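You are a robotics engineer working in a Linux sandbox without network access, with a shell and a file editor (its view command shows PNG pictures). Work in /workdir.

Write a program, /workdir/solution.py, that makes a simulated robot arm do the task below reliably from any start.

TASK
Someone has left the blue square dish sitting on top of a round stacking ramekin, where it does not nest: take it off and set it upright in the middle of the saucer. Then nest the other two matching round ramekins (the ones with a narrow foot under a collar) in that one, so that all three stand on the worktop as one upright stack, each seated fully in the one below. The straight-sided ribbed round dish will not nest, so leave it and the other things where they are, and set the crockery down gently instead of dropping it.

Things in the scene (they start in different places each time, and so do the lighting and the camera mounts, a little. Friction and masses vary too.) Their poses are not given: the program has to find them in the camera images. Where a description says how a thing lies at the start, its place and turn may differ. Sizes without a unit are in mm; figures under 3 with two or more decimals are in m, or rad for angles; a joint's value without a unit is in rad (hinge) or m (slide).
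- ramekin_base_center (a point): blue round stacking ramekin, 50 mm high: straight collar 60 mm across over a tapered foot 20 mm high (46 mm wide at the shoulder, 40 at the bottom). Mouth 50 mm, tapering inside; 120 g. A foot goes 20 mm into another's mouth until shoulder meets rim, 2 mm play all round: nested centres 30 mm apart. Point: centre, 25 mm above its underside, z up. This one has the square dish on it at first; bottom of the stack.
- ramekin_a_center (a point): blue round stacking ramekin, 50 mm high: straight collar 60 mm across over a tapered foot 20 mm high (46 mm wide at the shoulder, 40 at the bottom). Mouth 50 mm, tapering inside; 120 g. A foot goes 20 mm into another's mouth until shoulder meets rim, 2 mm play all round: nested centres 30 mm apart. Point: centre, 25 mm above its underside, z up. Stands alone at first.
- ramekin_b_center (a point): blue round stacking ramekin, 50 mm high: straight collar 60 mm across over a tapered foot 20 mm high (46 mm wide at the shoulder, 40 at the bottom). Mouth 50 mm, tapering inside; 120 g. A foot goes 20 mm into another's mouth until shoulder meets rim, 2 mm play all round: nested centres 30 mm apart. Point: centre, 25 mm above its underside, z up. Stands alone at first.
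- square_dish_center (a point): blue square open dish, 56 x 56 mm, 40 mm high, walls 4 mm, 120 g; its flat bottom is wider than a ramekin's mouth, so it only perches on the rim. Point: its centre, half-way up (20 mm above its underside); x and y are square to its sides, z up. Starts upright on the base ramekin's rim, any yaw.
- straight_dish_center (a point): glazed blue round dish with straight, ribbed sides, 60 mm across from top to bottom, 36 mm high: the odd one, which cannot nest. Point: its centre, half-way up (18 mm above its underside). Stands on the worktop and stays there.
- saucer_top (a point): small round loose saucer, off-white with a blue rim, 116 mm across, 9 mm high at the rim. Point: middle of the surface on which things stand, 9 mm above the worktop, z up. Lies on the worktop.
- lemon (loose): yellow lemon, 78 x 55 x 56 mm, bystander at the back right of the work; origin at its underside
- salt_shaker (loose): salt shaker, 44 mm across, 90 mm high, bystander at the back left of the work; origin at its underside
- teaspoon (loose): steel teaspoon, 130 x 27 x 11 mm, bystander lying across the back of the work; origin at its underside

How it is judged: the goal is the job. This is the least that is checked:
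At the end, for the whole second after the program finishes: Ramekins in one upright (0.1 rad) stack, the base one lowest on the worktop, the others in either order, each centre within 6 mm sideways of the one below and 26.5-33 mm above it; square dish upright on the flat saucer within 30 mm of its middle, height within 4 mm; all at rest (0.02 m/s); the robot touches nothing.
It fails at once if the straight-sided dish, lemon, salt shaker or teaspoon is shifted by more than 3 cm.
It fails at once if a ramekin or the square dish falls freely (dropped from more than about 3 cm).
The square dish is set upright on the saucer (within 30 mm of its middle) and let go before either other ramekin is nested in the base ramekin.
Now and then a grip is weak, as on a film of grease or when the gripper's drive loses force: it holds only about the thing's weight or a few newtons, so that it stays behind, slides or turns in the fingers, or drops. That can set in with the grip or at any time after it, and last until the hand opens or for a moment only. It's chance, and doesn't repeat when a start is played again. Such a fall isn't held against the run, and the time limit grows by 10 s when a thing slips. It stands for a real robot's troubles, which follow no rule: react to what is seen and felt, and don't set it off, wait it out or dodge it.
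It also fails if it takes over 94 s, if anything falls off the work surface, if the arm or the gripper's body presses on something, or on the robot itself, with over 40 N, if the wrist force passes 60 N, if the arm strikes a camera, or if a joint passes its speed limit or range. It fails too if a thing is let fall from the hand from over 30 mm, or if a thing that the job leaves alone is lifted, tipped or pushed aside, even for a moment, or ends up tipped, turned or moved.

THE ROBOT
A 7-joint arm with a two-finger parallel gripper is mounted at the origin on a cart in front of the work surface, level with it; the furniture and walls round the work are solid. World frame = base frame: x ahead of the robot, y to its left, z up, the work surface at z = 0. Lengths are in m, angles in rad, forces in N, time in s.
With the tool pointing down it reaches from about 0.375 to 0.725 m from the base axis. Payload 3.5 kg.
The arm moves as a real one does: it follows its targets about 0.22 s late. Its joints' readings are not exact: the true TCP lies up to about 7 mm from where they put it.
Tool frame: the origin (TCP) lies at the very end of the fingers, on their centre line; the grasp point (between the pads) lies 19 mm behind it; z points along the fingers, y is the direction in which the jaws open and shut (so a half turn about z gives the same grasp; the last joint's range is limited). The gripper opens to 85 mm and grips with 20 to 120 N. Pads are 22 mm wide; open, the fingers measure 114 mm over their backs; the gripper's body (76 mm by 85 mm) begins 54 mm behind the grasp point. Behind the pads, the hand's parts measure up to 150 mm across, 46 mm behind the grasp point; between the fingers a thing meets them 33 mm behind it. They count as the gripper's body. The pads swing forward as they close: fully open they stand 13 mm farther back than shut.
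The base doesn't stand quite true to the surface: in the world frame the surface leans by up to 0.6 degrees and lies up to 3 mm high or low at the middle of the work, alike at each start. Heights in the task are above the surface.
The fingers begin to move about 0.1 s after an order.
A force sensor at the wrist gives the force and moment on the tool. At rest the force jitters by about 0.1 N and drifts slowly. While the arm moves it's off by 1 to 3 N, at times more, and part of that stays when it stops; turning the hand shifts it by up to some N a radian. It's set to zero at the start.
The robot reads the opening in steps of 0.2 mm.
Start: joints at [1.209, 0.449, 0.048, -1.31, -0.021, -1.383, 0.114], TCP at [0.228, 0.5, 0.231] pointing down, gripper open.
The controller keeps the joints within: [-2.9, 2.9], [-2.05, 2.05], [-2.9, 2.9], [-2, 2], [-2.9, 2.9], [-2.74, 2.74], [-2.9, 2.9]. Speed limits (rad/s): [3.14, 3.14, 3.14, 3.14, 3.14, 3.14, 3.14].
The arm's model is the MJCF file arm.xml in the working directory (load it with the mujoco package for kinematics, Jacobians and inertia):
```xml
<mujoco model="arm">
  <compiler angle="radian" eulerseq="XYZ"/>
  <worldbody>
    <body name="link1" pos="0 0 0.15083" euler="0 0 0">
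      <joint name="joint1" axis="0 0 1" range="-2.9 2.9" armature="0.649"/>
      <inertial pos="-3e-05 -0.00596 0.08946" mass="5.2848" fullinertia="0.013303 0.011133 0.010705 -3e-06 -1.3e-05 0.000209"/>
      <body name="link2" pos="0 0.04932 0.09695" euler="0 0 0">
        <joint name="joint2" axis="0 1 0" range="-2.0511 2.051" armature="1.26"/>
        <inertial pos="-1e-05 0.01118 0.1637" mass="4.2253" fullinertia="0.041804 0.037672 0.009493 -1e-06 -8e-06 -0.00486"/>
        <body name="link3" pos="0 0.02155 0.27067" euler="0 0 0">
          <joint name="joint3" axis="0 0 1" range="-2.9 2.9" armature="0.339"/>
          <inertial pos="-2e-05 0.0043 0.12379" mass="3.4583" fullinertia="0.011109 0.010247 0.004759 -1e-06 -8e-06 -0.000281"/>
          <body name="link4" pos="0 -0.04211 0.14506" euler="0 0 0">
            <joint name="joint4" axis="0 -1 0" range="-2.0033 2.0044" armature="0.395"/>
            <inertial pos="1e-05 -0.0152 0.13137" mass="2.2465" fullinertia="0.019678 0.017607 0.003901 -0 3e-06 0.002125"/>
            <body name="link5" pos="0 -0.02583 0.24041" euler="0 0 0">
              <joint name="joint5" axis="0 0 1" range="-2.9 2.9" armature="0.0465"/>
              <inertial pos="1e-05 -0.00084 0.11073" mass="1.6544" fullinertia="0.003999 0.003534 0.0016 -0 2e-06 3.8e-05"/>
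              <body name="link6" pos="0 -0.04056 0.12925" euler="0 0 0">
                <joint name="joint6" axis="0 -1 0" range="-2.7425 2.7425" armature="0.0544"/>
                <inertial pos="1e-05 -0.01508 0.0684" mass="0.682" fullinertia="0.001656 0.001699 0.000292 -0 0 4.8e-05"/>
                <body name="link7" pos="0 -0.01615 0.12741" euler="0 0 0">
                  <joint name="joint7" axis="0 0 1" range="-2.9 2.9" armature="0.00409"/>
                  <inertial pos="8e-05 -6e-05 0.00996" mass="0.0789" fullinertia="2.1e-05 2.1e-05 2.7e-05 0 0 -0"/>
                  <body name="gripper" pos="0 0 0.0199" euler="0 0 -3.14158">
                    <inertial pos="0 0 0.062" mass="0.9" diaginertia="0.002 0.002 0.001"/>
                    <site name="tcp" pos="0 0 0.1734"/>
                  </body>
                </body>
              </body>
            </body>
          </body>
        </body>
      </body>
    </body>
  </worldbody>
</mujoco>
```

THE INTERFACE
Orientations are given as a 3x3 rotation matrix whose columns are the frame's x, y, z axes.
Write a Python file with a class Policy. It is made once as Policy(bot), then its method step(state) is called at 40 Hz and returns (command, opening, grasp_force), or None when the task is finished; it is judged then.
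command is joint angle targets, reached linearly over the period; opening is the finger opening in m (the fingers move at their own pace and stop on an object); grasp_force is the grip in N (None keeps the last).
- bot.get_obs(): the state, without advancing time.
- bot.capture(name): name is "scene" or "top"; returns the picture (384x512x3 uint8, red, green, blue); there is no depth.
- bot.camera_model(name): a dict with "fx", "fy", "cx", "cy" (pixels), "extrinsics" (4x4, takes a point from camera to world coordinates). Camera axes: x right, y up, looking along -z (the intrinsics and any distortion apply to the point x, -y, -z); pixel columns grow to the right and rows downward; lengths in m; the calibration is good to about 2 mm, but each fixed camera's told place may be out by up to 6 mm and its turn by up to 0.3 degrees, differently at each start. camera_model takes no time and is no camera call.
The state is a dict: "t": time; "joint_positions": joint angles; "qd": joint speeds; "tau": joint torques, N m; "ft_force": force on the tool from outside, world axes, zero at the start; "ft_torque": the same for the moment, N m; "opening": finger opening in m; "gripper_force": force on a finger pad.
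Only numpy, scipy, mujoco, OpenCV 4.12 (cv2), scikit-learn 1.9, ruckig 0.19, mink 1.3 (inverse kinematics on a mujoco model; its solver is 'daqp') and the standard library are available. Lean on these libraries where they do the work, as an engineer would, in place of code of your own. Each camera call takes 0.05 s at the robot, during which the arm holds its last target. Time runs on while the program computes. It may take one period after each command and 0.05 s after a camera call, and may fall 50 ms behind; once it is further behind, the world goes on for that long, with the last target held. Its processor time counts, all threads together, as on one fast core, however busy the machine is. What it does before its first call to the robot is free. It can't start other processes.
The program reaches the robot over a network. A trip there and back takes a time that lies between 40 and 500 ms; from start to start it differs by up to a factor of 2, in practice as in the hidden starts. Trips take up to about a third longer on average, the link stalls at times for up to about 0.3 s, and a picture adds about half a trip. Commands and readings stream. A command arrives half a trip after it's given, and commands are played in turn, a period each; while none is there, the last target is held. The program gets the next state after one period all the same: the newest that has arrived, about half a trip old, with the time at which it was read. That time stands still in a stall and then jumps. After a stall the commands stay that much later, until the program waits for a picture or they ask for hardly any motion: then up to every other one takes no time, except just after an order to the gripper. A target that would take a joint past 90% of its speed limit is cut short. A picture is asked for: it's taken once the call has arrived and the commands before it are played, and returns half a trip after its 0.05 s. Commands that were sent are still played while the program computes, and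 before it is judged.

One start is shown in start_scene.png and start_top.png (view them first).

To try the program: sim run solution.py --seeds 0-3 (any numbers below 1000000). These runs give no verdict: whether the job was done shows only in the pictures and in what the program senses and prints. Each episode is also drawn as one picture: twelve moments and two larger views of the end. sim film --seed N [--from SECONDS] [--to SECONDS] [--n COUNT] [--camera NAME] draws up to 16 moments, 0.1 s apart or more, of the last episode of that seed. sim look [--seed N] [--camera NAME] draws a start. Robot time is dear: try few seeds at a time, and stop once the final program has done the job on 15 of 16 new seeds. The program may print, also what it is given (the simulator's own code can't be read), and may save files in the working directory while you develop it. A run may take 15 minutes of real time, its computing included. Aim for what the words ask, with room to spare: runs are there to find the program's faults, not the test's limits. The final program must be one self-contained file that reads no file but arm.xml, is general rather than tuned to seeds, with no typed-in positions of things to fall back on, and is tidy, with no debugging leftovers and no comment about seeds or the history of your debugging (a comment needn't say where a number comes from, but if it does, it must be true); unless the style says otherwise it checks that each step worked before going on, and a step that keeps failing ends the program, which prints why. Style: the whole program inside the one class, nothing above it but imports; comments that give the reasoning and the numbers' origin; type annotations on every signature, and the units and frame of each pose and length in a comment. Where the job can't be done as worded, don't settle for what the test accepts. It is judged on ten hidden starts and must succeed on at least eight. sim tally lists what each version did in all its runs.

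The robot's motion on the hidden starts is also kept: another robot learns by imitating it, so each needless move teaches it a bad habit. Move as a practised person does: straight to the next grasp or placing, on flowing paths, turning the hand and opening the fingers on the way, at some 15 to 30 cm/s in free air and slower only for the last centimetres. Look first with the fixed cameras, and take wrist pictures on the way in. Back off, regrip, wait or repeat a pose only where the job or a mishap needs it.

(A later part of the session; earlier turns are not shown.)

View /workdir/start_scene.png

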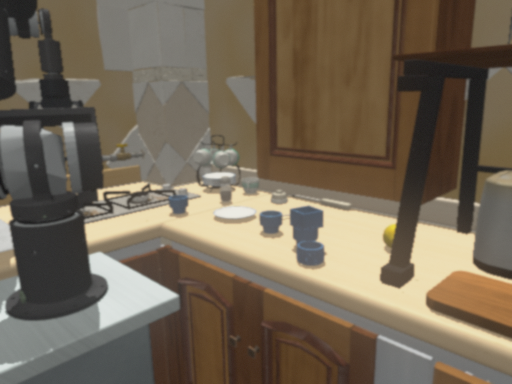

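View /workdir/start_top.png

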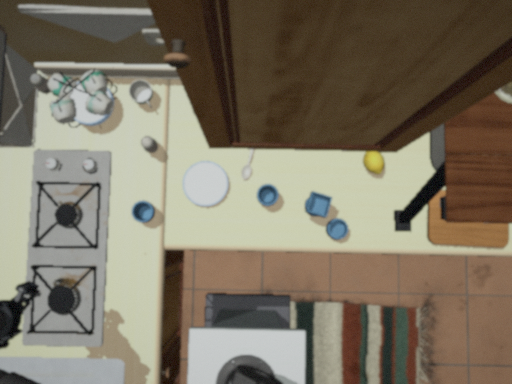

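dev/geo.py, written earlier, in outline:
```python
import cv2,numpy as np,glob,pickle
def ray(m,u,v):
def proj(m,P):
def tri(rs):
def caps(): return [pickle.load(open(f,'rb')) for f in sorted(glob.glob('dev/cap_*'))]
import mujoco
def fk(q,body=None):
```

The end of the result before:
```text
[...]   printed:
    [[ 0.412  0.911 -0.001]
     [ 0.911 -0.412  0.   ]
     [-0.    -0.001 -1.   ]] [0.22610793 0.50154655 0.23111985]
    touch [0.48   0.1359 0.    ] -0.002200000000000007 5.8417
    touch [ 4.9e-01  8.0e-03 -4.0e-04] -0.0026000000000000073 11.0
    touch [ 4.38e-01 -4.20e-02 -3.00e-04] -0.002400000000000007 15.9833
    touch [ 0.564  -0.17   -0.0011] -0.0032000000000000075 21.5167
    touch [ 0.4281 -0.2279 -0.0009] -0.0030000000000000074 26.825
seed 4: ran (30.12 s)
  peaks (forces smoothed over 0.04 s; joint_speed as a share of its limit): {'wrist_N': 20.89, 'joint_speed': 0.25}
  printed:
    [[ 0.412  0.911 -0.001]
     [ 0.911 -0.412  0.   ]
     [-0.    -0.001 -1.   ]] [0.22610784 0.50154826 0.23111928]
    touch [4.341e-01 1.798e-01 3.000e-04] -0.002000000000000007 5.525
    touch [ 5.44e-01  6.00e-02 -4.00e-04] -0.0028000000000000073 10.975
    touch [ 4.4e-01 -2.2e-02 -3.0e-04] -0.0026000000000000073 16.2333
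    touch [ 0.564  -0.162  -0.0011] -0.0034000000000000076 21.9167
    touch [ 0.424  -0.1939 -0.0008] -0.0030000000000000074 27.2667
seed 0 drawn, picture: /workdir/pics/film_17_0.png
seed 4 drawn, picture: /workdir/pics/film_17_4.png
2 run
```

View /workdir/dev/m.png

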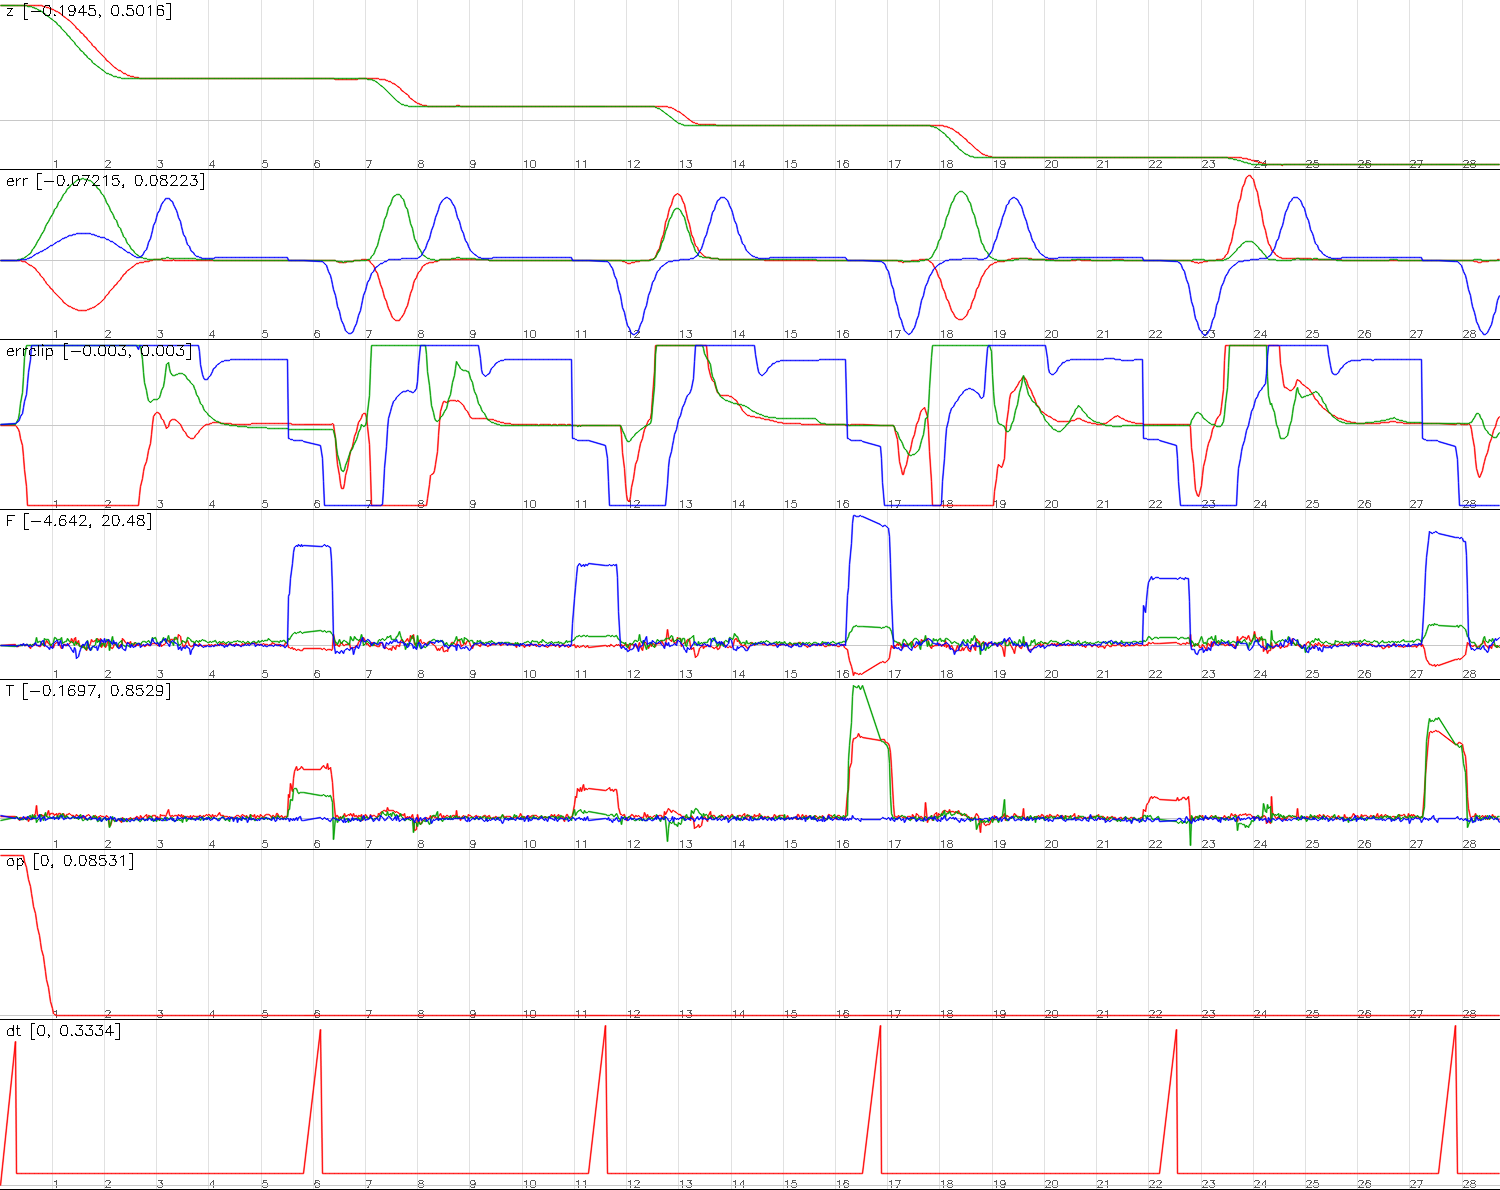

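```bash
cd /workdir; cat > solution.py <<'E'
from collections.abc import Generator
from types import SimpleNamespace
from typing import Any

import cv2
import mink
import mujoco
import numpy as np
from ruckig import InputParameter, Ruckig, Trajectory
from scipy.ndimage import map_coordinates
from scipy.optimize import least_squares
from scipy.spatial.transform import Rotation
from scipy.special import expit


class Policy:
    """Moves the square dish to the saucer, then nests two ramekins in the one that was under it.

    The crockery is found by fitting its known outlines to the blue in both pictures. The
    cameras' told poses and the arm's readings can disagree by more than the 5 mm by which a
    foot may miss a mouth, so the cameras are tied to the arm by sighting the arm itself.
    Every set-down ends by touch, and is checked in later pictures.

    Units are m, rad, N and s, and the frame is the world frame as the arm reads it, unless a
    comment says otherwise. Pixels are (column, row).
    A *pose* is (x, y, z, yaw) of the TCP, tool pointing down; yaw is the jaw axis's heading.
    A *thing* has a kind, pos (the middle of its underside) and rot (3x3, thing to world).
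    Methods that move the arm are generators that yield once a control period.
    """

    PERIOD = 0.025  # s

    # Outlines from the task's sizes, as convex pieces: (sides, z low, radius, z high, radius),
    # m in the thing's frame. The square's radius reaches its corners.
    SHAPES = {
        "ramekin": ((24, 0.0, 0.020, 0.020, 0.023), (24, 0.020, 0.030, 0.050, 0.030)),
        "straight": ((24, 0.0, 0.030, 0.036, 0.030),),
        "square": ((4, 0.0, 0.0396, 0.040, 0.0396),),
    }
    HEIGHT = {"ramekin": 0.050, "straight": 0.036, "square": 0.040}  # m
    RADIUS = {"ramekin": 0.030, "straight": 0.030, "square": 0.040}  # m, of the footprint
    WIDTH = {"ramekin": 0.060, "square": 0.056}  # m between the pads
    # TCP above the underside when gripped, m. At these widths the fingertips end some 5 mm
    # short of the TCP, so they hold the collar alone and stay clear of the rim below.
    GRIP_HEIGHT = {"ramekin": 0.021, "square": 0.010}
    NEST_STEP = 0.030  # m between nested ramekins
    SAUCER_RADIUS, SAUCER_HEIGHT = 0.058, 0.009  # m

    # The fixed furniture, m. The worktop is z = a + b x + c y, fitted to fingertip touches;
    # the wall cupboard's corner and the shelf's side were triangulated from the two cameras.
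    WORKTOP = (0.0014, -0.0035, 0.0031)
    CUPBOARD = (0.636, 0.105, 0.105)  # it fills x above, y below and z above this corner
    SHELF_Y = -0.395
    AREA = ((0.36, 0.68), (-0.39, 0.39))  # x and y of the bare worktop, from shelf to hob

    OPEN = 0.082  # m: 11 mm to spare on each side of a ramekin
    GRIP_FORCE = 25.0  # N: ample for 120 g, and a jammed load slides before the wrist's limit
    FREE_SPEED, CARRY_SPEED, LIFT_SPEED = 0.30, 0.24, 0.18  # m/s
    # The arm is stiff and late: touching the worktop at 8 mm/s peaks at up to 20 N.
    ENTRY_SPEED, TOUCH_SPEED = 0.030, 0.006  # m/s
    TOUCH_FORCE = 2.5  # N: above the sensor's wander at a creep
    BUMP_FORCE = 12.0  # N: well above its 1 to 3 N error in fast motion
    CLEARANCE = 0.014  # m kept from whatever the hand or its load passes
    TRIES = 4  # for each thing, before giving up

    def __init__(self, bot: Any) -> None:
        self.model = mujoco.MjModel.from_xml_path("arm.xml")
        self.target = mink.Configuration(self.model)
        self.sensed = mink.Configuration(self.model)
        self.tool_task = mink.FrameTask("tcp", "site", position_cost=1.0, orientation_cost=0.3)
        self.elbow_task = mink.PostureTask(self.model, cost=np.array([0, 0, 0.05, 0, 0, 0, 0]))
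        self.limits = [mink.ConfigurationLimit(self.model, min_distance_from_limits=0.006)]
        self.corners = {kind: [self._frustum(*piece) for piece in pieces]
                        for kind, pieces in self.SHAPES.items()}

        self.bot = bot
        self._sense(bot.get_obs())
        self.target.update(self.state["joint_positions"])
        self.pose = self.actual.copy()  # the commanded pose
        self.opening = self.OPEN  # the commanded opening, m
        self.told = {name: bot.camera_model(name) for name in ("top", "scene")}
        self.cameras = self._cameras(np.zeros(12))
        self.first: dict[str, SimpleNamespace] = {}  # each camera's first view
        self.ties: list[tuple] = []  # (top pixel, scene pixel, height in m) of one point
        self.marks: list[tuple] = []  # (camera, point on the arm, pixel, weights in 1/pixel)
        self.things: list[SimpleNamespace] = []
        self.held: SimpleNamespace | None = None
        self.job = self._work()

    def step(self, state: dict) -> tuple[np.ndarray, float, float] | None:
        self._sense(state)
        try:
            next(self.job)
        except StopIteration:
            return None
        except RuntimeError as reason:
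            print(f"Stopped at {state['t']:.1f} s: {reason}")
            return None
        return self._joints(), self.opening, self.GRIP_FORCE

    # ------------------------------------------------------------------ the job

    def _work(self) -> Generator[None, None, None]:
        """Do whatever the last look says is left, so that a mishap needs no plan of its own."""
        self._survey()
        while True:
            thing = self._next_thing()
            if thing is None:
                yield from self._withdraw()
                yield from self._recover(self._review([self._look("scene")]))
                if self._next_thing() is None:
                    print(f"Done at {self.state['t']:.1f} s")
                    return
                continue
            thing.tries += 1
            if thing.tries > self.TRIES:
                raise RuntimeError(f"the {thing.kind} is not in place after {self.TRIES} tries")
            lost = yield from self._pick(thing)
            if not lost:
                lost = yield from self._place(thing)
            yield from self._recover(lost)

    def _stack(self) -> list[SimpleNamespace]:
        """The base ramekin and those seated in it, lowest first."""
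        stack = [self.base]
        for thing in sorted(self.ramekins, key=lambda t: t.pos[2]):
            gap = thing.pos - stack[-1].pos  # m; one caught on the rim is 20 mm too high
            if (thing is not self.held and np.hypot(*gap[:2]) < 0.008
                    and abs(gap[2] - self.NEST_STEP) < 0.006):
                stack.append(thing)
        return stack

    def _next_thing(self) -> SimpleNamespace | None:
        """The dish first; then a ramekin caught on the stack, else the nearest loose one."""
        if np.hypot(*(self.dish.pos - self.saucer)[:2]) > 0.018:  # m: all of it on the flat
            return self.dish
        seated = [id(t) for t in self._stack()]
        loose = [t for t in self.ramekins if id(t) not in seated]
        return min(loose, default=None, key=lambda t: np.hypot(*(t.pos - self.pose[:3])[:2])
                   - (np.hypot(*(t.pos - self.base.pos)[:2]) < 0.05))

    def _pick(self, thing: SimpleNamespace) -> Generator[None, None, list]:
        """Grip the thing from above. Returns the things that are not where they were thought."""
        self.opening = self.OPEN
        rise = np.array([0, 0, self.GRIP_HEIGHT[thing.kind]])  # m
        if thing.kind == "square":
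            yaws = np.arctan2(thing.rot[1, 0], thing.rot[0, 0]) + np.arange(-6, 7) * np.pi / 2
        else:
            yaws = self.pose[3] + np.radians(np.arange(-90, 91, 10))
        if self.marks:
            arrived = yield from self._travel(thing.pos + rise, yaws, thing)
        else:
            # The first approach sights the arm just before the fingers pass the rim.
            above = np.array([0, 0, self.HEIGHT[thing.kind] + self.CLEARANCE])  # m
            arrived = yield from self._travel(thing.pos + above, yaws, thing, thing.pos + rise)
            yield from self._settle(0.003, 0.010)
            self._sight_arm([self._look("top"), self._look("scene")])
            if not self.marks:
                raise RuntimeError("the cameras cannot find the arm")
            arrived = arrived and (yield from self._travel(thing.pos + rise, self.pose[3:], thing))
        if not arrived:
            return [thing]
        yield from self._settle(0.002, 0.003)

        # The arm stands still while the fingers close, so these pictures cost no motion.
        self.opening = 0.0
        yield
        views = [self._look("top"), self._look("scene")]
        self._sight_arm(views)
        lost = self._review(views, skip=thing)
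        for _ in range(40):  # 1 s: the fingers' whole stroke takes 0.7 s
            if self.state["gripper_force"] > 0.5 * self.GRIP_FORCE:
                break
            yield
        if abs(self.state["opening"] - self.WIDTH[thing.kind]) > 0.005:
            lost.append(thing)
        if not lost:
            # Closing has centred it along the jaw axis; across that it is where it was seen.
            across = self._tool(self.actual[3])[:, 0]
            self.hold = np.array([(thing.pos - self.actual[:3]) @ across, 0.0,
                                  self.actual[2] - thing.pos[2]])  # its underside, m, tool frame
            self.held = thing
        return lost

    def _place(self, thing: SimpleNamespace) -> Generator[None, None, list]:
        """Set the held thing on the saucer or in the stack. Returns it in a list if it is lost."""
        yaws = self.pose[3] + np.radians(np.arange(-90, 91, 10))
        if thing is self.dish:
            # The last 10 mm are felt for, in case it has slid down in the fingers.
            down = yield from self._travel(self.saucer + [0, 0, 0.010], yaws)
            if down:
                down = abs((yield from self._lower(self.saucer[2]))) < 0.004
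        else:
            down = yield from self._nest(yaws)
        if not (down and self._holding()):
            return [thing]
        yield from self._release()
        thing.checked = False
        return []

    def _nest(self, yaws: np.ndarray) -> Generator[None, None, bool]:
        """Seat the held ramekin in the top of the stack, the jaws at one of the yaws (rad)."""
        top = self._stack()[-1]
        seat = top.pos + [0, 0, self.NEST_STEP]
        hover = np.array([0, 0, self.HEIGHT["ramekin"] - self.NEST_STEP + 0.010])  # m over the seat
        if not (yield from self._travel(seat + hover, yaws, top)):
            return False
        yield from self._settle(0.002, 0.003)
        seat += self._line_up(self._look("scene"))
        for _ in range(3):
            gap = yield from self._lower(seat[2], seat[:2])
            if not self._holding():
                return False
            if gap < 0.004:
                return True
            # Stopped early: either the foot is on the rim, or it had slid down in the fingers.
            press = self._press_direction()
            self._line_up(self._look("scene"))
            if self.held.pos[2] - seat[2] < 0.005:
                return True
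            # The rim touches the foot on the side away from the mouth's middle.
            seat[:2] -= 0.005 * press
            if not (yield from self._follow(self._ramp(self.pose, 0.005))):
                return False
        return False

    def _lower(self, rest: float, over: np.ndarray | None = None) -> Generator[None, None, float]:
        """Lower the load until it touches, steering its middle over the point (x, y), m.

        rest is the height at which its underside should stop; returns how far above that it did.
        """
        drop = self.hold[2]  # m from the TCP down to the underside
        goal = self.pose[:2].copy()
        if over is not None:
            goal = over - (self._tool(self.pose[3]) @ self.hold)[:2]
        readings: list[np.ndarray] = []
        clock, stale, speed = self.state["t"], 0, 0.0
        while self._holding() and self.actual[2] - drop > rest - 0.004:
            stale = stale + 1 if self.state["t"] == clock else 0
            clock = self.state["t"]
            readings.append(np.r_[self.state["ft_force"], self.state["ft_torque"]])
            # The sensor's zero wanders, so compare with how it read 0.1 to 0.4 s ago.
            self.press = readings[-1] - np.median(readings[-16:-4] or readings[:1], axis=0)
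            if self.press[2] > self.TOUCH_FORCE and self.state["ft_force"][2] > self.TOUCH_FORCE:
                break
            if stale < 2:  # never press on blind through a stall of the link
                left = self.pose[2] - drop - rest - 0.0015  # m before the creep
                limit = np.clip(7.0 * left, self.TOUCH_SPEED, self.ENTRY_SPEED)
                speed = min(speed + 0.3 * self.PERIOD, limit)  # at most 0.3 m/s^2 faster
                self.pose[2] -= speed * self.PERIOD
                self.pose[:2] += 0.25 * (goal - self.pose[:2])
            yield
        # The command runs ahead of the arm: take that back, or the push would go on growing.
        self.pose[2] = self.actual[2] + 0.0005
        gap = self.actual[2] - drop - rest
        yield
        return gap

    def _press_direction(self) -> np.ndarray:
        """Level unit vector from the load's axis to where it last touched."""
        force, moment = self.press[:3], self.press[3:]
        # The sensor sits at the gripper's root, 0.1734 m behind the TCP in arm.xml.
        lever = self._tool(self.pose[3]) @ (self.hold + [0, 0, 0.1734])
        moment = moment - np.cross(lever, force)
        offset = np.array([-moment[1], moment[0]])
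        return offset / (np.linalg.norm(offset) + 1e-9)

    def _holding(self) -> bool:
        return self.state["opening"] > self.WIDTH[self.held.kind] - 0.006  # m

    def _release(self) -> Generator[None, None, None]:
        """Open, and wait only until the pads are 3 mm clear on each side."""
        self.opening = self.OPEN
        clear = self.WIDTH[self.held.kind] + 0.006  # m
        self.held = None
        for _ in range(60):
            yield
            if self.state["opening"] > clear:
                return
        raise RuntimeError("the fingers do not open")

    def _withdraw(self) -> Generator[None, None, None]:
        """Lift the fingers 45 mm clear of the stack."""
        top = self._stack()[-1].pos[2] + self.HEIGHT["ramekin"] + 0.045
        if self.pose[2] < top:
            yield from self._follow(self._ramp(self.pose, top - self.pose[2]))
        yield from self._settle(0.005, 0.015)

    def _recover(self, lost: list) -> Generator[None, None, None]:
        """Find lost things again, taking the arm out of the top camera's way if need be."""
        if not lost:
            return
        print(f"{self.state['t']:.1f} s: lost track of the {' and '.join(t.kind for t in lost)}")
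        if self.held is not None and self._holding():
            yield from self._put_back()
        self.held = None
        self.opening = self.OPEN
        yield from self._settle(0.003, 0.003)
        for thing in lost:
            for turn in (0.0, 0.45, -0.45):  # rad about the base, away from the place
                if turn:
                    yield from self._stand_aside(thing, turn)
                if self._search(thing, [self._look("top"), self._look("scene")]):
                    break
            else:
                raise RuntimeError(f"the {thing.kind} cannot be found")
            if thing.rot[2, 2] < 0.8:
                raise RuntimeError(f"the {thing.kind} has tipped over")

    def _put_back(self) -> Generator[None, None, None]:
        """Return a load that would not go down to where it was picked up."""
        origin = self.held.origin
        yaws = self.pose[3] + np.radians(np.arange(-90, 91, 10))
        if (yield from self._travel(origin + [0, 0, 0.012], yaws)):
            yield from self._lower(origin[2])
        elif self._holding():
            raise RuntimeError(f"the {self.held.kind} is blocked on its way back")
        yield from self._release()

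    def _stand_aside(self, thing: SimpleNamespace, turn: float) -> Generator[None, None, None]:
        """Hover over the front of the worktop, turn (rad) round the base from the thing."""
        heading = np.clip(np.arctan2(thing.pos[1], thing.pos[0]) + turn, -0.6, 0.95)  # rad
        spot = np.array([0.46 * np.cos(heading), 0.46 * np.sin(heading), 0.13])  # m
        yield from self._travel(spot, self.pose[3] + np.radians([-45, 0, 45]))
        yield from self._settle(0.010, 0.010)

    # ------------------------------------------------------------------ motion

    @staticmethod
    def _tool(yaw: float) -> np.ndarray:
        """Tool-to-world rotation, pointing down with the jaw axis at yaw (rad)."""
        c, s = np.cos(yaw), np.sin(yaw)
        return np.array([[-s, c, 0.0], [c, s, 0.0], [0.0, 0.0, -1.0]])

    def _sense(self, state: dict) -> None:
        """Take in a state: the measured pose, and with it the load's."""
        self.state = state
        self.sensed.update(state["joint_positions"])
        site = self.sensed.data.site("tcp")
        self.actual = np.r_[site.xpos, np.arctan2(site.xmat[4], site.xmat[1])]
        if getattr(self, "held", None) is not None and self._holding():
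            self.held.pos = site.xpos + self._tool(self.actual[3]) @ self.hold
            self.held.rot = Rotation.from_euler("z", self.actual[3]).as_matrix()

    def _joints(self) -> np.ndarray:
        """Joint targets (rad) for the commanded pose; the spare joint 3 is eased toward zero."""
        turn = mink.SO3.from_matrix(self._tool(self.pose[3]))
        self.tool_task.set_target(mink.SE3.from_rotation_and_translation(turn, self.pose[:3]))
        self.elbow_task.set_target(self.target.q * 0.9)
        for _ in range(2):
            speed = mink.solve_ik(self.target, [self.tool_task, self.elbow_task], self.PERIOD,
                                  "daqp", damping=1e-8, limits=self.limits)
            self.target.integrate_inplace(speed, self.PERIOD)
        return self.target.q.copy()

    def _profile(self, length: float, speed: float) -> np.ndarray:
        """Share (0 to 1) of a jerk-limited move of length (m) done after each period."""
        if length < 1e-4:
            return np.ones(1)
        move, plan = InputParameter(1), Trajectory(1)
        move.target_position = [length]
        # Gentle enough that the load's inertia stays a tenth of its weight.
        move.max_velocity, move.max_acceleration, move.max_jerk = [speed], [0.9], [6.0]
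        Ruckig(1).calculate(move, plan)
        times = np.linspace(0, plan.duration, int(plan.duration / self.PERIOD) + 2)[1:]
        return np.array([plan.at_time(t)[0][0] for t in times]) / length

    def _ramp(self, start: np.ndarray, rise: float) -> np.ndarray:
        """Poses that go straight up from the start pose by rise (m)."""
        return start + np.outer(self._profile(rise, self.LIFT_SPEED), [0, 0, rise, 0])

    def _gaps(self, poses: np.ndarray, spare: SimpleNamespace | None) -> tuple[np.ndarray, ...]:
        """How the hand, seen from above as a row of discs, stands to its surroundings.

        For each pose: the least TCP height that clears what the hand is over, the least gap to
        the furniture, and the least gap to the things, the spared one aside. All in m.
        """
        half = (self.WIDTH[self.held.kind] if self.held else self.OPEN) / 2
        # Pads, knuckles, links and body, from the task's sizes: place along the jaw axis,
        # radius, and lowest point above the TCP.
        discs = [(side * along, radius, low) for side in (-1, 1) for along, radius, low in (
            (half + 0.003, 0.014, 0.003), (half + 0.017, 0.017, 0.050), (0.035, 0.020, 0.050))]
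        discs.append((0.0, 0.043, 0.070))
        if self.held:
            discs.append((0.0, self.RADIUS[self.held.kind], -self.hold[2]))
        along, radius, low = np.array(discs).T
        x = poses[..., 0, None] + np.cos(poses[..., 3, None]) * along
        y = poses[..., 1, None] + np.sin(poses[..., 3, None]) * along

        things = [t for t in self.things if t is not self.held]
        posts = np.array([(*t.pos[:2], self.RADIUS[t.kind], t.pos[2] + self.HEIGHT[t.kind])
                          for t in things] + self.bystanders)  # x, y, radius, top
        beside = (np.hypot(x[..., None] - posts[:, 0], y[..., None] - posts[:, 1])
                  - posts[:, 2] - radius[:, None])
        over = posts[:, 3] - low[:, None]
        height = np.where(beside < self.CLEARANCE, over, 0.0).max(axis=(-2, -1)) + self.CLEARANCE

        front, side, _ = self.CUPBOARD
        cupboard = np.where(y > side, np.hypot(np.maximum(front - x, 0), y - side), front - x)
        furniture = (np.minimum(cupboard, y - self.SHELF_Y) - radius)[..., low > 0.01].min(-1)
        others = np.ones(len(posts), bool)
        if spare is not None:
            others = np.hypot(*(posts[:, :2] - spare.pos[:2]).T) > 0.02
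        gap = np.maximum(beside, poses[..., 2, None, None] - over)[..., others].min(axis=(-2, -1))
        return height, furniture, gap

    def _arcs(self, ends: np.ndarray, bows: np.ndarray, share: np.ndarray) -> np.ndarray:
        """Poses (route, share, 4) from here to each end pose, bowed toward the robot by bows (m)."""
        poses = self.pose + share[:, None] * (ends - self.pose)[:, None]
        poses[..., 0] -= bows[:, None] * 4 * share * (1 - share)
        return poses

    def _travel(self, point: np.ndarray, yaws: np.ndarray, spare: SimpleNamespace | None = None,
                final: np.ndarray | None = None) -> Generator[None, None, bool]:
        """Bring the load's underside, or else the TCP, to the point (m) in one flowing move.

        Of the yaws (rad) it takes the one with room for the fingers and the least turn. spare is
        the thing being approached; final is where the TCP will go on to, if that lies lower.
        """
        # Joint 7 is at zero when the jaw axis is square to the arm; it turns 2.9 rad each way.
        yaws = yaws[np.abs(yaws - np.arctan2(point[1], point[0]) + np.pi / 2) < 2.6]
        ends = np.array([np.r_[point - (self._tool(yaw) @ self.hold if self.held else 0), yaw]
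                         for yaw in yaws for _ in range(3)])
        bows = np.tile([0.0, 0.025, 0.05], len(yaws))
        lowest = ends.copy()
        if final is not None:
            lowest[:, 2] = final[2]
        furniture = self._gaps(self._arcs(ends, bows, np.linspace(0.1, 1, 10)), spare)[1]
        gap = self._gaps(lowest, spare)[2]
        # In rad of turn: each mm of room lacking below 20 mm weighs more the less is left.
        lack = np.maximum(0.020 - np.c_[furniture[:, :-1].min(1), furniture[:, -1], gap], 0)
        best = np.argmin(((lack / 0.008) ** 2).sum(1) + np.abs(ends[:, 3] - self.pose[3]) + 8 * bows)
        end = ends[best]

        reach = np.hypot(*(end - self.pose)[:2])
        speed = self.CARRY_SPEED if self.held else self.FREE_SPEED
        # A turn counts as 0.17 m a radian, which keeps joint 7 near half its speed limit.
        share = self._profile(max(reach, 0.17 * abs(end[3] - self.pose[3])), speed)
        level = self._arcs(end[None], bows[best, None], share)[0]
        if reach < 0.02 and abs(end[3] - self.pose[3]) < 0.05 and end[2] < self.pose[2]:
            floor = np.full(len(share), -1.0)  # a last correction, made as the descent begins
            floor[share < 0.8] = self.pose[2] - self.CLEARANCE
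            return (yield from self._follow(self._blend(level, floor, self.pose[2], end[2])))
        floor = self._gaps(level, spare)[0]
        # Within 1.5 mm of either end the hand may be low: it is on its way up, or down.
        sweep = reach + 0.06 * abs(end[3] - self.pose[3])  # m that a finger travels
        floor[share * sweep < 0.0015] = -1.0
        floor[(1 - share) * sweep < 0.0015] = -1.0
        if self.held:  # a load may end nearer its support than it passes other things
            floor[(1 - share) * reach < 0.09] = np.minimum(floor, end[2])[(1 - share) * reach < 0.09]
        cruise = max(floor.max() + 0.006, self.pose[2], end[2])
        return (yield from self._follow(self._blend(level, floor, cruise, end[2])))

    def _blend(self, level: np.ndarray, floor: np.ndarray, cruise: float, last: float) -> np.ndarray:
        """Overlap a rise to cruise and a fall to last with the level poses, as far as the floor
        (the least TCP height at each of them) allows. Heights in m."""
        first = self.pose[2]
        rise = first + (cruise - first) * self._profile(cruise - first, self.LIFT_SPEED)
        fall = cruise - (cruise - last) * self._profile(cruise - last, self.LIFT_SPEED)
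        steps = np.arange(len(level))
        lead = max(0, (np.searchsorted(rise, floor - 1e-6) - steps).max())
        trail = max(0, (np.searchsorted(fall[::-1], floor - 1e-6) - steps[::-1]).max())
        count = max(lead + len(level) + trail, len(rise) + len(fall))
        level = np.vstack([self.pose, level])[np.clip(np.arange(count) - lead + 1, 0, len(level))]
        level[:, 2] = np.r_[rise, np.full(count - len(rise) - len(fall), cruise), fall]
        return level

    def _follow(self, poses: np.ndarray) -> Generator[None, None, bool]:
        """Play the poses. Returns False, having stopped, on a bump or when the load is gone."""
        pressed = np.linalg.norm(self.state["ft_force"])  # N left from a set-down
        for index, pose in enumerate(poses):
            force = np.linalg.norm(self.state["ft_force"])
            pressed = min(pressed, force)
            if force > pressed + self.BUMP_FORCE:
                self.pose[:3] = self.actual[:3]
                for self.pose in self._ramp(self.pose, 0.02):
                    yield
                return False
            if self.held and not self._holding():
                step = pose - poses[max(index - 1, 0)]
                for fade in np.linspace(1, 0, 8):  # brake over 0.2 s
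                    self.pose = self.pose + fade * step
                    yield
                return False
            self.pose = pose.copy()
            yield
        return True

    def _settle(self, sideways: float, upright: float) -> Generator[None, None, None]:
        """Let the lagging arm come within these distances (m) of its command; 1 s at most."""
        for _ in range(40):
            error = self.actual[:3] - self.pose[:3]
            if np.hypot(*error[:2]) < sideways and abs(error[2]) < upright:
                return
            yield

    # ------------------------------------------------------------------ cameras

    def _worktop(self, point: np.ndarray) -> float:
        """Height (m) of the worktop under a point."""
        return self.WORKTOP[0] + self.WORKTOP[1] * point[0] + self.WORKTOP[2] * point[1]

    def _cameras(self, errors: np.ndarray) -> dict[str, SimpleNamespace]:
        """The told cameras, each corrected by a shift (m) and a turn (rad) in world axes."""
        return {name: SimpleNamespace(
            pos=told["extrinsics"][:3, 3] + error[:3],
            rot=cv2.Rodrigues(error[3:])[0] @ told["extrinsics"][:3, :3],
            focal=np.array([told["fx"], -told["fy"]]), centre=np.array([told["cx"], told["cy"]]))
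            for (name, told), error in zip(self.told.items(), errors.reshape(2, 6))}

    @staticmethod
    def _project(camera: SimpleNamespace, points: np.ndarray) -> np.ndarray:
        """Pixels of world points (m)."""
        local = (points - camera.pos) @ camera.rot
        return camera.centre + camera.focal * local[..., :2] / -local[..., 2:]

    @staticmethod
    def _unproject(camera: SimpleNamespace, pixel: np.ndarray, z: float) -> np.ndarray:
        """The world point at height z (m) that is seen at the pixel."""
        ray = camera.rot @ np.r_[(pixel - camera.centre) / camera.focal, -1.0]
        return camera.pos + ray * (z - camera.pos[2]) / ray[2]

    def _sideways(self, point: np.ndarray) -> np.ndarray:
        """Level unit vector across the scene camera's line of sight to the point (m)."""
        across = np.cross(point - self.cameras["scene"].pos, [0, 0, 1.0])
        return across / np.linalg.norm(across)

    def _look(self, name: str) -> SimpleNamespace:
        """A picture, how far crockery covers each pixel (0 to 1), and where the arm then was."""
        image = self.bot.capture(name).astype(np.float32)
        self._sense(self.bot.get_obs())
        view = SimpleNamespace(name=name, image=image, limbs=self._limbs(), frames={
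            body: (self.sensed.data.body(body).xpos.copy(),
                   self.sensed.data.body(body).xmat.reshape(3, 3).copy())
            for body in ("link6", "gripper")})
        # Blue minus red hardly notices shadows on the yellowish worktop.
        blue = image[..., 2] - image[..., 0]
        smooth = cv2.GaussianBlur(blue, (0, 0), 0.8)
        if name not in self.first:
            box = np.array([(x, y, z) for x in self.AREA[0] for y in self.AREA[1] for z in (0, 0.11)])
            outline = cv2.convexHull(self._project(self.cameras[name], box).astype(np.int32))
            view.area = cv2.fillConvexPoly(np.zeros(blue.shape, np.uint8), outline, 1) > 0
            # Light and glare vary, so take the levels from the picture: the crockery fills
            # well over 1000 pixels, and the worktop most of the rest.
            view.blue_level = np.sort(smooth[view.area])[-600]
            view.red_level = np.percentile(image[..., 0][view.area], 70)
            self.first[name] = view
        first = self.first[name]
        mask = (smooth > 0.3 * first.blue_level) & (image[..., 0] < 0.72 * first.red_level)
        cell = np.ones((3, 3), np.uint8)
        mask = cv2.morphologyEx((mask & first.area).astype(np.uint8), cv2.MORPH_OPEN, cell)
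        # At an edge, the cover is the pixel's place between the nearby inside and outside.
        inside, near = cv2.erode(mask, cell), cv2.dilate(mask, cell, iterations=2)
        inner, outer = (cv2.GaussianBlur(blue * part, (0, 0), 2.0)
                        / (cv2.GaussianBlur(part, (0, 0), 2.0) + 1e-6)
                        for part in (inside.astype(np.float32), 1 - near.astype(np.float32)))
        cover = np.clip((blue - outer) / np.maximum(inner - outer, 8.0), 0, 1)
        view.cover = np.maximum(cover * near, inside)
        return view

    def _limbs(self) -> list[tuple[np.ndarray, np.ndarray, float]]:
        """The arm as capsules (end, end, radius; m) a little fatter than it looks in pictures."""
        data = self.sensed.data
        tcp, tool = data.site("tcp").xpos.copy(), data.site("tcp").xmat.reshape(3, 3)
        wrist, axis = data.body("link6").xpos.copy(), data.body("link6").xmat.reshape(3, 3)[:, 1]
        limbs = [(data.body("link5").xpos.copy(), wrist + 0.04 * axis, 0.045),
                 (data.body("link4").xpos - 0.026 * axis, data.body("link5").xpos.copy(), 0.055),
                 (wrist - 0.01 * axis, wrist + 0.085 * axis, 0.052),
                 (tcp - 0.115 * tool[:, 2], wrist, 0.047)]
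        half = self.state["opening"] / 2
        for side in (tool[:, 1], -tool[:, 1]):
            tip, joint, knuckle = (tcp + out * side - back * tool[:, 2] for out, back in (
                (half + 0.006, 0.014), (half + 0.012, 0.060), (0.050, 0.105)))
            limbs += [(tip, joint, 0.015), (joint, knuckle, 0.024)]
        return limbs

    def _hidden(self, view: SimpleNamespace, point: np.ndarray) -> np.ndarray:
        """The pixels in which the arm may hide something near the point (m)."""
        camera = self.cameras[view.name]
        hidden = np.zeros(view.cover.shape, np.uint8)
        for *ends, radius in view.limbs:
            depth = ((camera.pos - ends) @ camera.rot[:, 2]).min()
            if 0.2 < depth < (camera.pos - point) @ camera.rot[:, 2] + 0.04:
                a, b = np.rint(self._project(camera, np.array(ends))).astype(int).tolist()
                cv2.line(hidden, a, b, 1, int(2 * radius * camera.focal[0] / depth) + 2)
        return hidden > 0

    def _find_edges(self, view: SimpleNamespace, points: np.ndarray, normals: np.ndarray,
                    shifts: tuple[np.ndarray, np.ndarray]) -> tuple[np.ndarray, np.ndarray]:
        """The pixel shift, from a grid of column and row shifts, that best lays edge points of
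        the arm (m, with unit normals) on edges in the picture; and each point's edge strength."""
        camera = self.cameras[view.name]
        pixels = self._project(camera, points)
        across = self._project(camera, points + 0.001 * normals) - pixels
        across /= np.linalg.norm(across, axis=1, keepdims=True)
        low = np.maximum(pixels.min(0).astype(int) - 16, 0)
        high = pixels.max(0).astype(int) + 17
        crops = [cv2.GaussianBlur(v.image[low[1]:high[1], low[0]:high[0]], (0, 0), 0.6)
                 for v in (view, self.first[view.name])]

        def strength(tried: np.ndarray) -> np.ndarray:
            at = pixels - low + tried[:, None]
            now, before = (np.linalg.norm(np.subtract(*(
                cv2.remap(crop, (at + side * across).astype(np.float32), None, cv2.INTER_CUBIC,
                          borderMode=cv2.BORDER_REPLICATE) for side in (0.7, -0.7))), axis=-1)
                for crop in crops)
            # Edges of the kitchen, which the first picture has too, count for less.
            return now * now / (now + 2 * before + 1e-6)

        tried = np.stack(np.meshgrid(*shifts), -1).reshape(-1, 2)
        best = tried[np.sqrt(strength(tried)).sum(1).argmax()]
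        fine = [np.linspace(-0.8, 0.8, 17) * (len(s) > 1) for s in shifts]
        tried = best + np.unique(np.stack(np.meshgrid(*fine), -1).reshape(-1, 2), axis=0)
        found = strength(tried)
        index = found.sum(1).argmax()
        return tried[index], found[index]

    def _sight_arm(self, views: list[SimpleNamespace]) -> None:
        """Find the wrist from above and the gripper's body from the side, then recalibrate."""
        search = np.arange(-10.0, 10.1)  # pixels: some 20 mm, all the errors at their worst
        for view in views:
            eye = self.cameras[view.name].pos
            origin, frame = view.frames["link6" if view.name == "top" else "gripper"]
            axis = frame[:, 1 if view.name == "top" else 2]
            out = np.cross(axis, eye - origin)
            out /= np.linalg.norm(out)
            if view.name == "top":
                # The wrist is a drum on joint 6's axis. Measured in pictures: radius 37 mm, a dark
                # ring (30 mm wide, radius 41 mm) on the forearm's axis, a light band either side.
                mark, up = origin + 0.04056 * axis, np.cross(out, axis)
                edges = [(mark + along * axis + radius * (np.cos(a) * up + np.sin(a) * out), axis)
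                         for along, radius in ((-0.015, 0.039), (0.015, 0.039), (0.0385, 0.037))
                         for a in np.linspace(-0.6, 0.6, 9)]
                edges += [(mark + along * axis + (0.041 if abs(along) < 0.015 else 0.037) * out, out)
                          for along in np.r_[-0.033:-0.02:0.004, -0.01:0.011:0.003, 0.02:0.06:0.003]]
                shifts, weights = (search, search), np.array([2.0, 2.0])
            else:
                # The body is 76 mm across for its first 35 mm; only its sides are telling.
                mark = origin + 0.015 * axis
                edges = [(mark + along * axis + side * 0.0375 * out, out)
                         for along in np.linspace(-0.014, 0.014, 10) for side in (-1, 1)]
                shifts, weights = (search, np.zeros(1)), np.array([2.5, 0.0])
            shift, strength = self._find_edges(view, *np.array(edges).transpose(1, 0, 2), shifts)
            if np.percentile(strength, 30) > 6.0:  # grey levels; noise alone gives about 2
                pixel = self._project(self.cameras[view.name], mark) + shift
                self.marks.append((view.name, mark, pixel, weights))
        self._calibrate()

    def _calibrate(self) -> None:
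        """Find the camera poses that best explain all sightings, and move what was seen along."""
        spread = np.tile(np.repeat([0.0035, 0.003], 3), 2)  # m and rad, from the told tolerances

        def misfit(errors: np.ndarray) -> np.ndarray:
            cameras = self._cameras(errors * spread)
            ties = [2.5 * (self._project(cameras["scene"], self._unproject(cameras["top"], top, z))
                           - scene) for top, scene, z in self.ties]  # good to 0.4 pixels
            marks = [weights * (self._project(cameras[name], point) - pixel)
                     for name, point, pixel, weights in self.marks]
            return np.concatenate([errors, *ties, *marks])

        before = self.cameras["top"]
        errors = least_squares(misfit, np.zeros(12), loss="soft_l1", f_scale=2.0, xtol=1e-3).x
        self.cameras = self._cameras(errors * spread)
        for point in [self.saucer] + [t.pos for t in self.things]:
            point[:] = self._unproject(self.cameras["top"], self._project(before, point), point[2])

    # ------------------------------------------------------------------ crockery

    @staticmethod
    def _frustum(sides: int, z0: float, r0: float, z1: float, r1: float) -> np.ndarray:
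        """Corners (m, thing's frame) of a convex piece; four sides lie square to the axes."""
        angles = (np.arange(sides) + 0.5) * 2 * np.pi / sides
        return np.array([(r * np.cos(a), r * np.sin(a), z)
                         for z, r in ((z0, r0), (z1, r1)) for a in angles])

    def _thing(self, kind: str, point: np.ndarray, height: float = 0.0,
               yaw: float = 0.0) -> SimpleNamespace:
        """An upright thing over the point, its underside height (m) above the worktop."""
        return SimpleNamespace(kind=kind, pos=np.r_[point[:2], self._worktop(point) + height],
                               rot=Rotation.from_euler("z", yaw).as_matrix(), tries=0, checked=True)

    def _middle(self, thing: SimpleNamespace) -> np.ndarray:
        """The thing's centre, m."""
        return thing.pos + thing.rot[:, 2] * self.HEIGHT[thing.kind] / 2

    def _draw(self, name: str, things: list[SimpleNamespace], pixels: np.ndarray) -> np.ndarray:
        """How far the things' outlines, blurred as the camera blurs them, cover the pixels."""
        depth = np.full(len(pixels), -20.0)  # pixels inside the nearest outline
        for thing in things:
            for corners in self.corners[thing.kind]:
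                flat = self._project(self.cameras[name], thing.pos + corners @ thing.rot.T)
                hull = flat[cv2.convexHull(flat.astype(np.float32), returnPoints=False)[:, 0]]
                inward = (np.roll(hull, -1, 0) - hull) @ [[0, 1.0], [-1.0, 0]]
                inward /= np.linalg.norm(inward, axis=1, keepdims=True) + 1e-9
                depth = np.maximum(depth, (inward @ pixels.T - (hull * inward).sum(1)[:, None]).min(0))
        return expit(depth / 0.5)

    def _fit(self, views: list[SimpleNamespace], group: list[SimpleNamespace], shifts: Any,
             turns: Any = (), others: list[SimpleNamespace] | None = None) -> SimpleNamespace:
        """Fit a rigid group to the views, shifting along and turning about the given world axes.

        Gives the moved copies, their shift (m), the misfit (wrong pixels for each pixel of the
        group) and whether enough of the outline shows to fix every shift.
        """
        if others is None:
            others = [t for t in self.things if not any(t is member for member in group)]
        shifts, turns = np.reshape(shifts, (-1, 3)), np.reshape(turns, (-1, 3))
        pivot = self._middle(group[-1])
        patches, size = [], 1.0
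        for view in views:
            flat = self._project(self.cameras[view.name], np.vstack(
                [t.pos + c @ t.rot.T for t in group for c in self.corners[t.kind]]))
            low, high = np.maximum(flat.min(0).astype(int) - 5, 0), flat.max(0).astype(int) + 7
            rows, columns = np.nonzero(~self._hidden(view, pivot)[low[1]:high[1], low[0]:high[0]])
            pixels = np.c_[columns, rows] + low
            patches.append((view.name, pixels.astype(float), self._draw(view.name, others, pixels),
                            view.cover[pixels[:, 1], pixels[:, 0]]))
            size += self._draw(view.name, group, pixels).sum()

        # One unit of either unknown moves the outline by about a pixel: 2.5 mm or 0.08 rad.
        def moved(x: np.ndarray) -> list[SimpleNamespace]:
            turn = cv2.Rodrigues(0.08 * x[len(shifts):] @ turns)[0]
            centre = pivot + 0.0025 * x[:len(shifts)] @ shifts
            return [SimpleNamespace(kind=t.kind, pos=centre + turn @ (t.pos - pivot), rot=turn @ t.rot)
                    for t in group]

        def misfit(x: np.ndarray) -> np.ndarray:
            things = moved(x)
            return np.concatenate([0.1 * x] + [np.maximum(self._draw(name, things, pixels), rest) - seen
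                                               for name, pixels, rest, seen in patches])

        fit = least_squares(misfit, np.zeros(len(shifts) + len(turns)), ftol=2e-3, max_nfev=15)
        # Each pixel of outline that faces a shift adds about 0.33 to its sum of squares.
        grip = np.linalg.eigvalsh(fit.jac.T @ fit.jac)[0] if not len(turns) else np.linalg.eigvalsh(
            fit.jac[:, :len(shifts)].T @ fit.jac[:, :len(shifts)])[0]
        return SimpleNamespace(group=moved(fit.x), shift=0.0025 * fit.x[:len(shifts)] @ shifts,
                               misfit=2 * fit.cost / size, sure=grip > 3.0, grip=grip)

    @staticmethod
    def _adopt(group: list[SimpleNamespace], fit: SimpleNamespace) -> None:
        for thing, moved in zip(group, fit.group):
            thing.pos, thing.rot = moved.pos, moved.rot

    def _blobs(self, mask: np.ndarray, least: int) -> list[np.ndarray]:
        """Points (m, at the crockery's half height) of the top view's blobs, largest first."""
        _, _, stats, centres = cv2.connectedComponentsWithStats(mask.astype(np.uint8))
        areas = stats[1:, cv2.CC_STAT_AREA]
        return [self._unproject(self.cameras["top"], centres[1 + i], 0.03)
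                for i in np.argsort(-areas) if areas[i] >= least]

    def _survey(self) -> None:
        """Find and name everything from the first two pictures."""
        top, scene = self._look("top"), self._look("scene")
        level, upright = np.eye(3)[:2], [0, 0, 1.0]
        spots = self._blobs(top.cover > 0.5, 220)[:4]  # a ramekin fills about 400 pixels
        if len(spots) < 4:
            raise RuntimeError(f"only {len(spots)} of the 4 blue items are in sight")

        # From above, the dish on its ramekin is the blob that a circle fits worst.
        rounds = [self._fit([top], [self._thing("ramekin", spot)], level) for spot in spots]
        rounds.sort(key=lambda fit: fit.misfit)
        spot = self._unproject(self.cameras["top"], self._project(
            self.cameras["top"], self._middle(rounds.pop().group[0])), 0.06)
        self.base, self.dish = self._thing("ramekin", spot), self._thing("square", spot)
        self._adopt([self.base, self.dish], min((self._fit(
            [top], [self.base, self._thing("square", spot, self.HEIGHT["ramekin"], yaw)], level, upright)
            for yaw in (0.0, np.pi / 6, np.pi / 3)), key=lambda fit: fit.misfit))

        # From the side, the straight dish is lower and has no foot. Judging all three together
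        # names one that is hidden, too. The picture may be off by up to 9 pixels as a whole.
        spots = [fit.group[0].pos for fit in rounds]
        flat = self._project(self.cameras["scene"], np.array(spots + [self.dish.pos]))
        low, high = flat.min(0).astype(int) - 32, flat.max(0).astype(int) + 32
        pixels = np.mgrid[low[1]:high[1], low[0]:high[0]][::-1].reshape(2, -1).T
        seen = scene.cover[low[1] - 9:high[1] + 9, low[0] - 9:high[0] + 9].astype(np.float32)
        tower = self._draw("scene", [self.base, self.dish], pixels)
        drawn = {kind: [self._draw("scene", [self._thing(kind, spot)], pixels) for spot in spots]
                 for kind in ("ramekin", "straight")}
        guesses = []
        for odd in range(3):
            kinds = ["straight" if i == odd else "ramekin" for i in range(3)]
            guess = np.max([tower] + [drawn[kind][i] for i, kind in enumerate(kinds)], axis=0)
            wrong = cv2.matchTemplate(seen, guess.reshape(high[1] - low[1], -1).astype(np.float32),
                                      cv2.TM_SQDIFF)
            guesses.append((wrong.min(), np.array(cv2.minMaxLoc(wrong)[2]) - 9, kinds))
        _, offset, kinds = min(guesses, key=lambda guess: guess[0])
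        self.guesses = guesses
        singles = [self._thing(kind, spot) for kind, spot in zip(kinds, spots)]
        for thing in singles:
            self._adopt([thing], self._fit([top], [thing], level))
        self.ramekins = [t for t in singles if t.kind == "ramekin"]
        self.things = [self.base, self.dish] + singles
        self._find_rest(top)

        # Points seen by both cameras tie them together: roughly at first, then one by one.
        groups = [[self.base, self.dish]] + [[thing] for thing in singles]
        points = [self._middle(group[-1]) for group in groups]
        self.ties = [(self._project(self.cameras["top"], point),
                      self._project(self.cameras["scene"], point) + offset, point[2]) for point in points]
        self._calibrate()
        self.ties = []
        for group in groups:
            point = self._middle(group[-1])
            fit = self._fit([scene], group, [self._sideways(point), upright])
            if fit.sure:
                self.ties.append((self._project(self.cameras["top"], point),
                                  self._project(self.cameras["scene"], point + fit.shift), point[2]))
        self._calibrate()

    def _find_rest(self, top: SimpleNamespace) -> None:
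        """Find the saucer, and the two bystanders that are tall enough to be in the way."""
        cell = 0.002  # m: the grid of a plan of the worktop
        x, y = np.mgrid[slice(*self.AREA[0], cell), slice(*self.AREA[1], cell)]
        plans = []
        for z in (self.SAUCER_HEIGHT, 0.04):
            at = self._project(self.cameras["top"], np.stack([x, y, np.full_like(x, z)], -1))
            _, green, blue = cv2.split(cv2.remap(cv2.GaussianBlur(top.image, (0, 0), 0.7),
                                                 at.astype(np.float32), None, cv2.INTER_LINEAR))
            yellow = (green - blue) / (green + blue + 20)
            plans.append(yellow - np.median(yellow))

        # The saucer may be as bright as the worktop, but it is less yellow all round its rim.
        rows, columns = np.nonzero((x < self.CUPBOARD[0] - 0.03) & (x > self.AREA[0][0] + 0.04))
        steps = np.array([np.subtract(*(plans[0][
            np.clip(rows + round(radius / cell * np.cos(a)), 0, x.shape[0] - 1),
            np.clip(columns + round(radius / cell * np.sin(a)), 0, x.shape[1] - 1)]
            for radius in (self.SAUCER_RADIUS + 0.004, self.SAUCER_RADIUS - 0.003)))
            for a in np.linspace(0, 2 * np.pi, 24, endpoint=False)])
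        score = np.sort(steps, axis=0)[3:14].mean(0)  # the weaker half, so a mere arc loses
        best = score.argmax()
        self.saucer_score = score[best], np.sort(score[np.hypot(rows - rows[best], columns - columns[best]) > 8])[-1]
        if score[best] < 0.01:
            raise RuntimeError("the saucer is not in sight")
        spot = np.array([x[rows[best], 0], y[0, columns[best]]])
        self.saucer = np.r_[spot, self._worktop(spot) + self.SAUCER_HEIGHT]

        # At the back, the lemon is the yellowest patch on the right, and the salt shaker the
        # greyest on the left. Each is kept as x, y, radius and top, m.
        free = (x > 0.53) & (np.hypot(x - spot[0], y - spot[1]) > self.SAUCER_RADIUS + 0.02)
        for thing in self.things:
            free &= np.hypot(x - thing.pos[0], y - thing.pos[1]) > 0.06
        patches = cv2.GaussianBlur(plans[1], (0, 0), 0.008 / cell)
        lemon = np.where(free & (y < -0.1) & (x < self.CUPBOARD[0] - 0.01), patches, -1).argmax()
        salt = np.where(free & (y > 0.17) & (y < 0.36), patches, 1).argmin()
        self.bystanders = [(x.flat[lemon], y.flat[lemon], 0.039, 0.056),
                           (x.flat[salt], y.flat[salt], 0.028, 0.090),
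                           (*spot, self.SAUCER_RADIUS, self.SAUCER_HEIGHT)]

    def _review(self, views: list[SimpleNamespace], skip: SimpleNamespace | None = None) -> list:
        """Update where the stack stands; return the things set down that do not look it."""
        stack = self._stack()
        for view in views:
            if view.name == "top" and skip is not self.dish:
                fit = self._fit([view], stack, np.eye(3)[:2])
                if fit.sure and fit.misfit < 0.1:
                    self._adopt(stack, fit)
        lost = []
        for thing in self.things:
            if not thing.checked and thing is not skip:
                fit = self._fit(views[-1:], [thing], [self._sideways(thing.pos), [0, 0, 1.0]])
                if fit.misfit > 0.15 or (fit.sure and np.abs(fit.shift).max() > 0.007):
                    lost.append(thing)
        return lost

    def _line_up(self, view: SimpleNamespace) -> np.ndarray:
        """Measure from the side how the load sits in the hand, and return how far (m) the stack
        stands from where it was thought. Both come from one picture, so camera errors cancel."""
        stack, across = self._stack(), self._sideways(self.held.pos)
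        load = self._fit([view], [self.held], [across, [0, 0, 1.0]])
        below = self._fit([view], stack, [across], others=load.group + [
            t for t in self.things if t is not self.held and not any(t is s for s in stack)])
        if not (load.sure and load.misfit < 0.15):
            return np.zeros(3)
        if abs(load.shift[2]) < 0.003:  # m: the grip height is better known than this
            load.shift[2] = 0.0
        self.hold += self._tool(self.actual[3]).T @ load.shift
        self.held.pos += load.shift
        return below.shift if below.sure and below.misfit < 0.15 else np.zeros(3)

    def _search(self, thing: SimpleNamespace, views: list[SimpleNamespace]) -> bool:
        """Look for a lost thing in the top and scene views; True if found, its pose updated."""
        return False
E
cat > dev/off.py <<'E'
import sys,time; sys.path.insert(0,'.')
from geo import *
from solution import Policy
class Bot:
    def __init__(s,d): s.d=d
    def get_obs(s): return s.d['obs']
    def capture(s,c): return s.d[c]
    def camera_model(s,c): return s.d[c+'_m']
def overlay(p,img,name,box,k=4):
    x0,x1,y0,y1=box
    im=cv2.resize(img[y0:y1,x0:x1,::-1].astype(np.uint8),None,fx=k,fy=k,interpolation=cv2.INTER_CUBIC)
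    f=lambda P:((p._project(p.cameras[name],P)-[x0,y0]+.5)*k-.5).round().astype(np.int32)
    for t in p.things:
        for c in p.corners[t.kind]:
            cv2.polylines(im,[cv2.convexHull(f(t.pos+c@t.rot.T))],True,{'ramekin':(0,0,255),'straight':(0,255,0),'square':(0,255,255)}[t.kind])
    a=np.linspace(0,6.3,30)
    for x,y,r,z in p.bystanders: cv2.polylines(im,[f(np.c_[x+r*np.cos(a),y+r*np.sin(a),0*a+min(z,.04)])],True,(255,0,255))
    return im
if __name__=='__main__':
    np.set_printoptions(precision=2,suppress=True,linewidth=200)
    ims=[]
    for d in caps():
        p=Policy(Bot(d)); t=time.process_time(); p._survey(); t=time.process_time()-t
        res=[p._project(p.cameras['scene'],p._unproject(p.cameras['top'],a,z))-b for a,b,z in p.ties]
        sc=p.first['scene']
        fb=p._fit([sc],[p.base],[p._sideways(p.base.pos)]); fd=p._fit([sc],[p.dish],[p._sideways(p.base.pos)])
        print('%.2f'%t,np.sort([g[0] for g in p.guesses]),np.array(p.saucer_score)*100,np.ravel(res),'dish-base',(fd.shift-fb.shift)@p._sideways(p.base.pos)*1e3//.1/10)
        print('    top',np.array([p._fit([p.first['top']],[t],np.eye(3)[:2]).misfit for t in p.things[1:]])*100,'scene',np.array([p._fit([sc],[t],[p._sideways(t.pos),[0,0,1]]).misfit for t in p.things])*100,(np.array([t.pos[:2] for t in p.things[1:]]+[p.saucer[:2]]).ravel()*1000).round())
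        ims.append(np.hstack([overlay(p,d['top'],'top',(110,400,130,250),2),overlay(p,d['scene'],'scene',(140,390,165,285),2)]))
    cv2.imwrite('dev/m.png',np.vstack(ims[:7]));cv2.imwrite('dev/m2.png',np.vstack(ims[7:14]))
E
OMP_NUM_THREADS=1 OPENBLAS_NUM_THREADS=1 python dev/off.py
```

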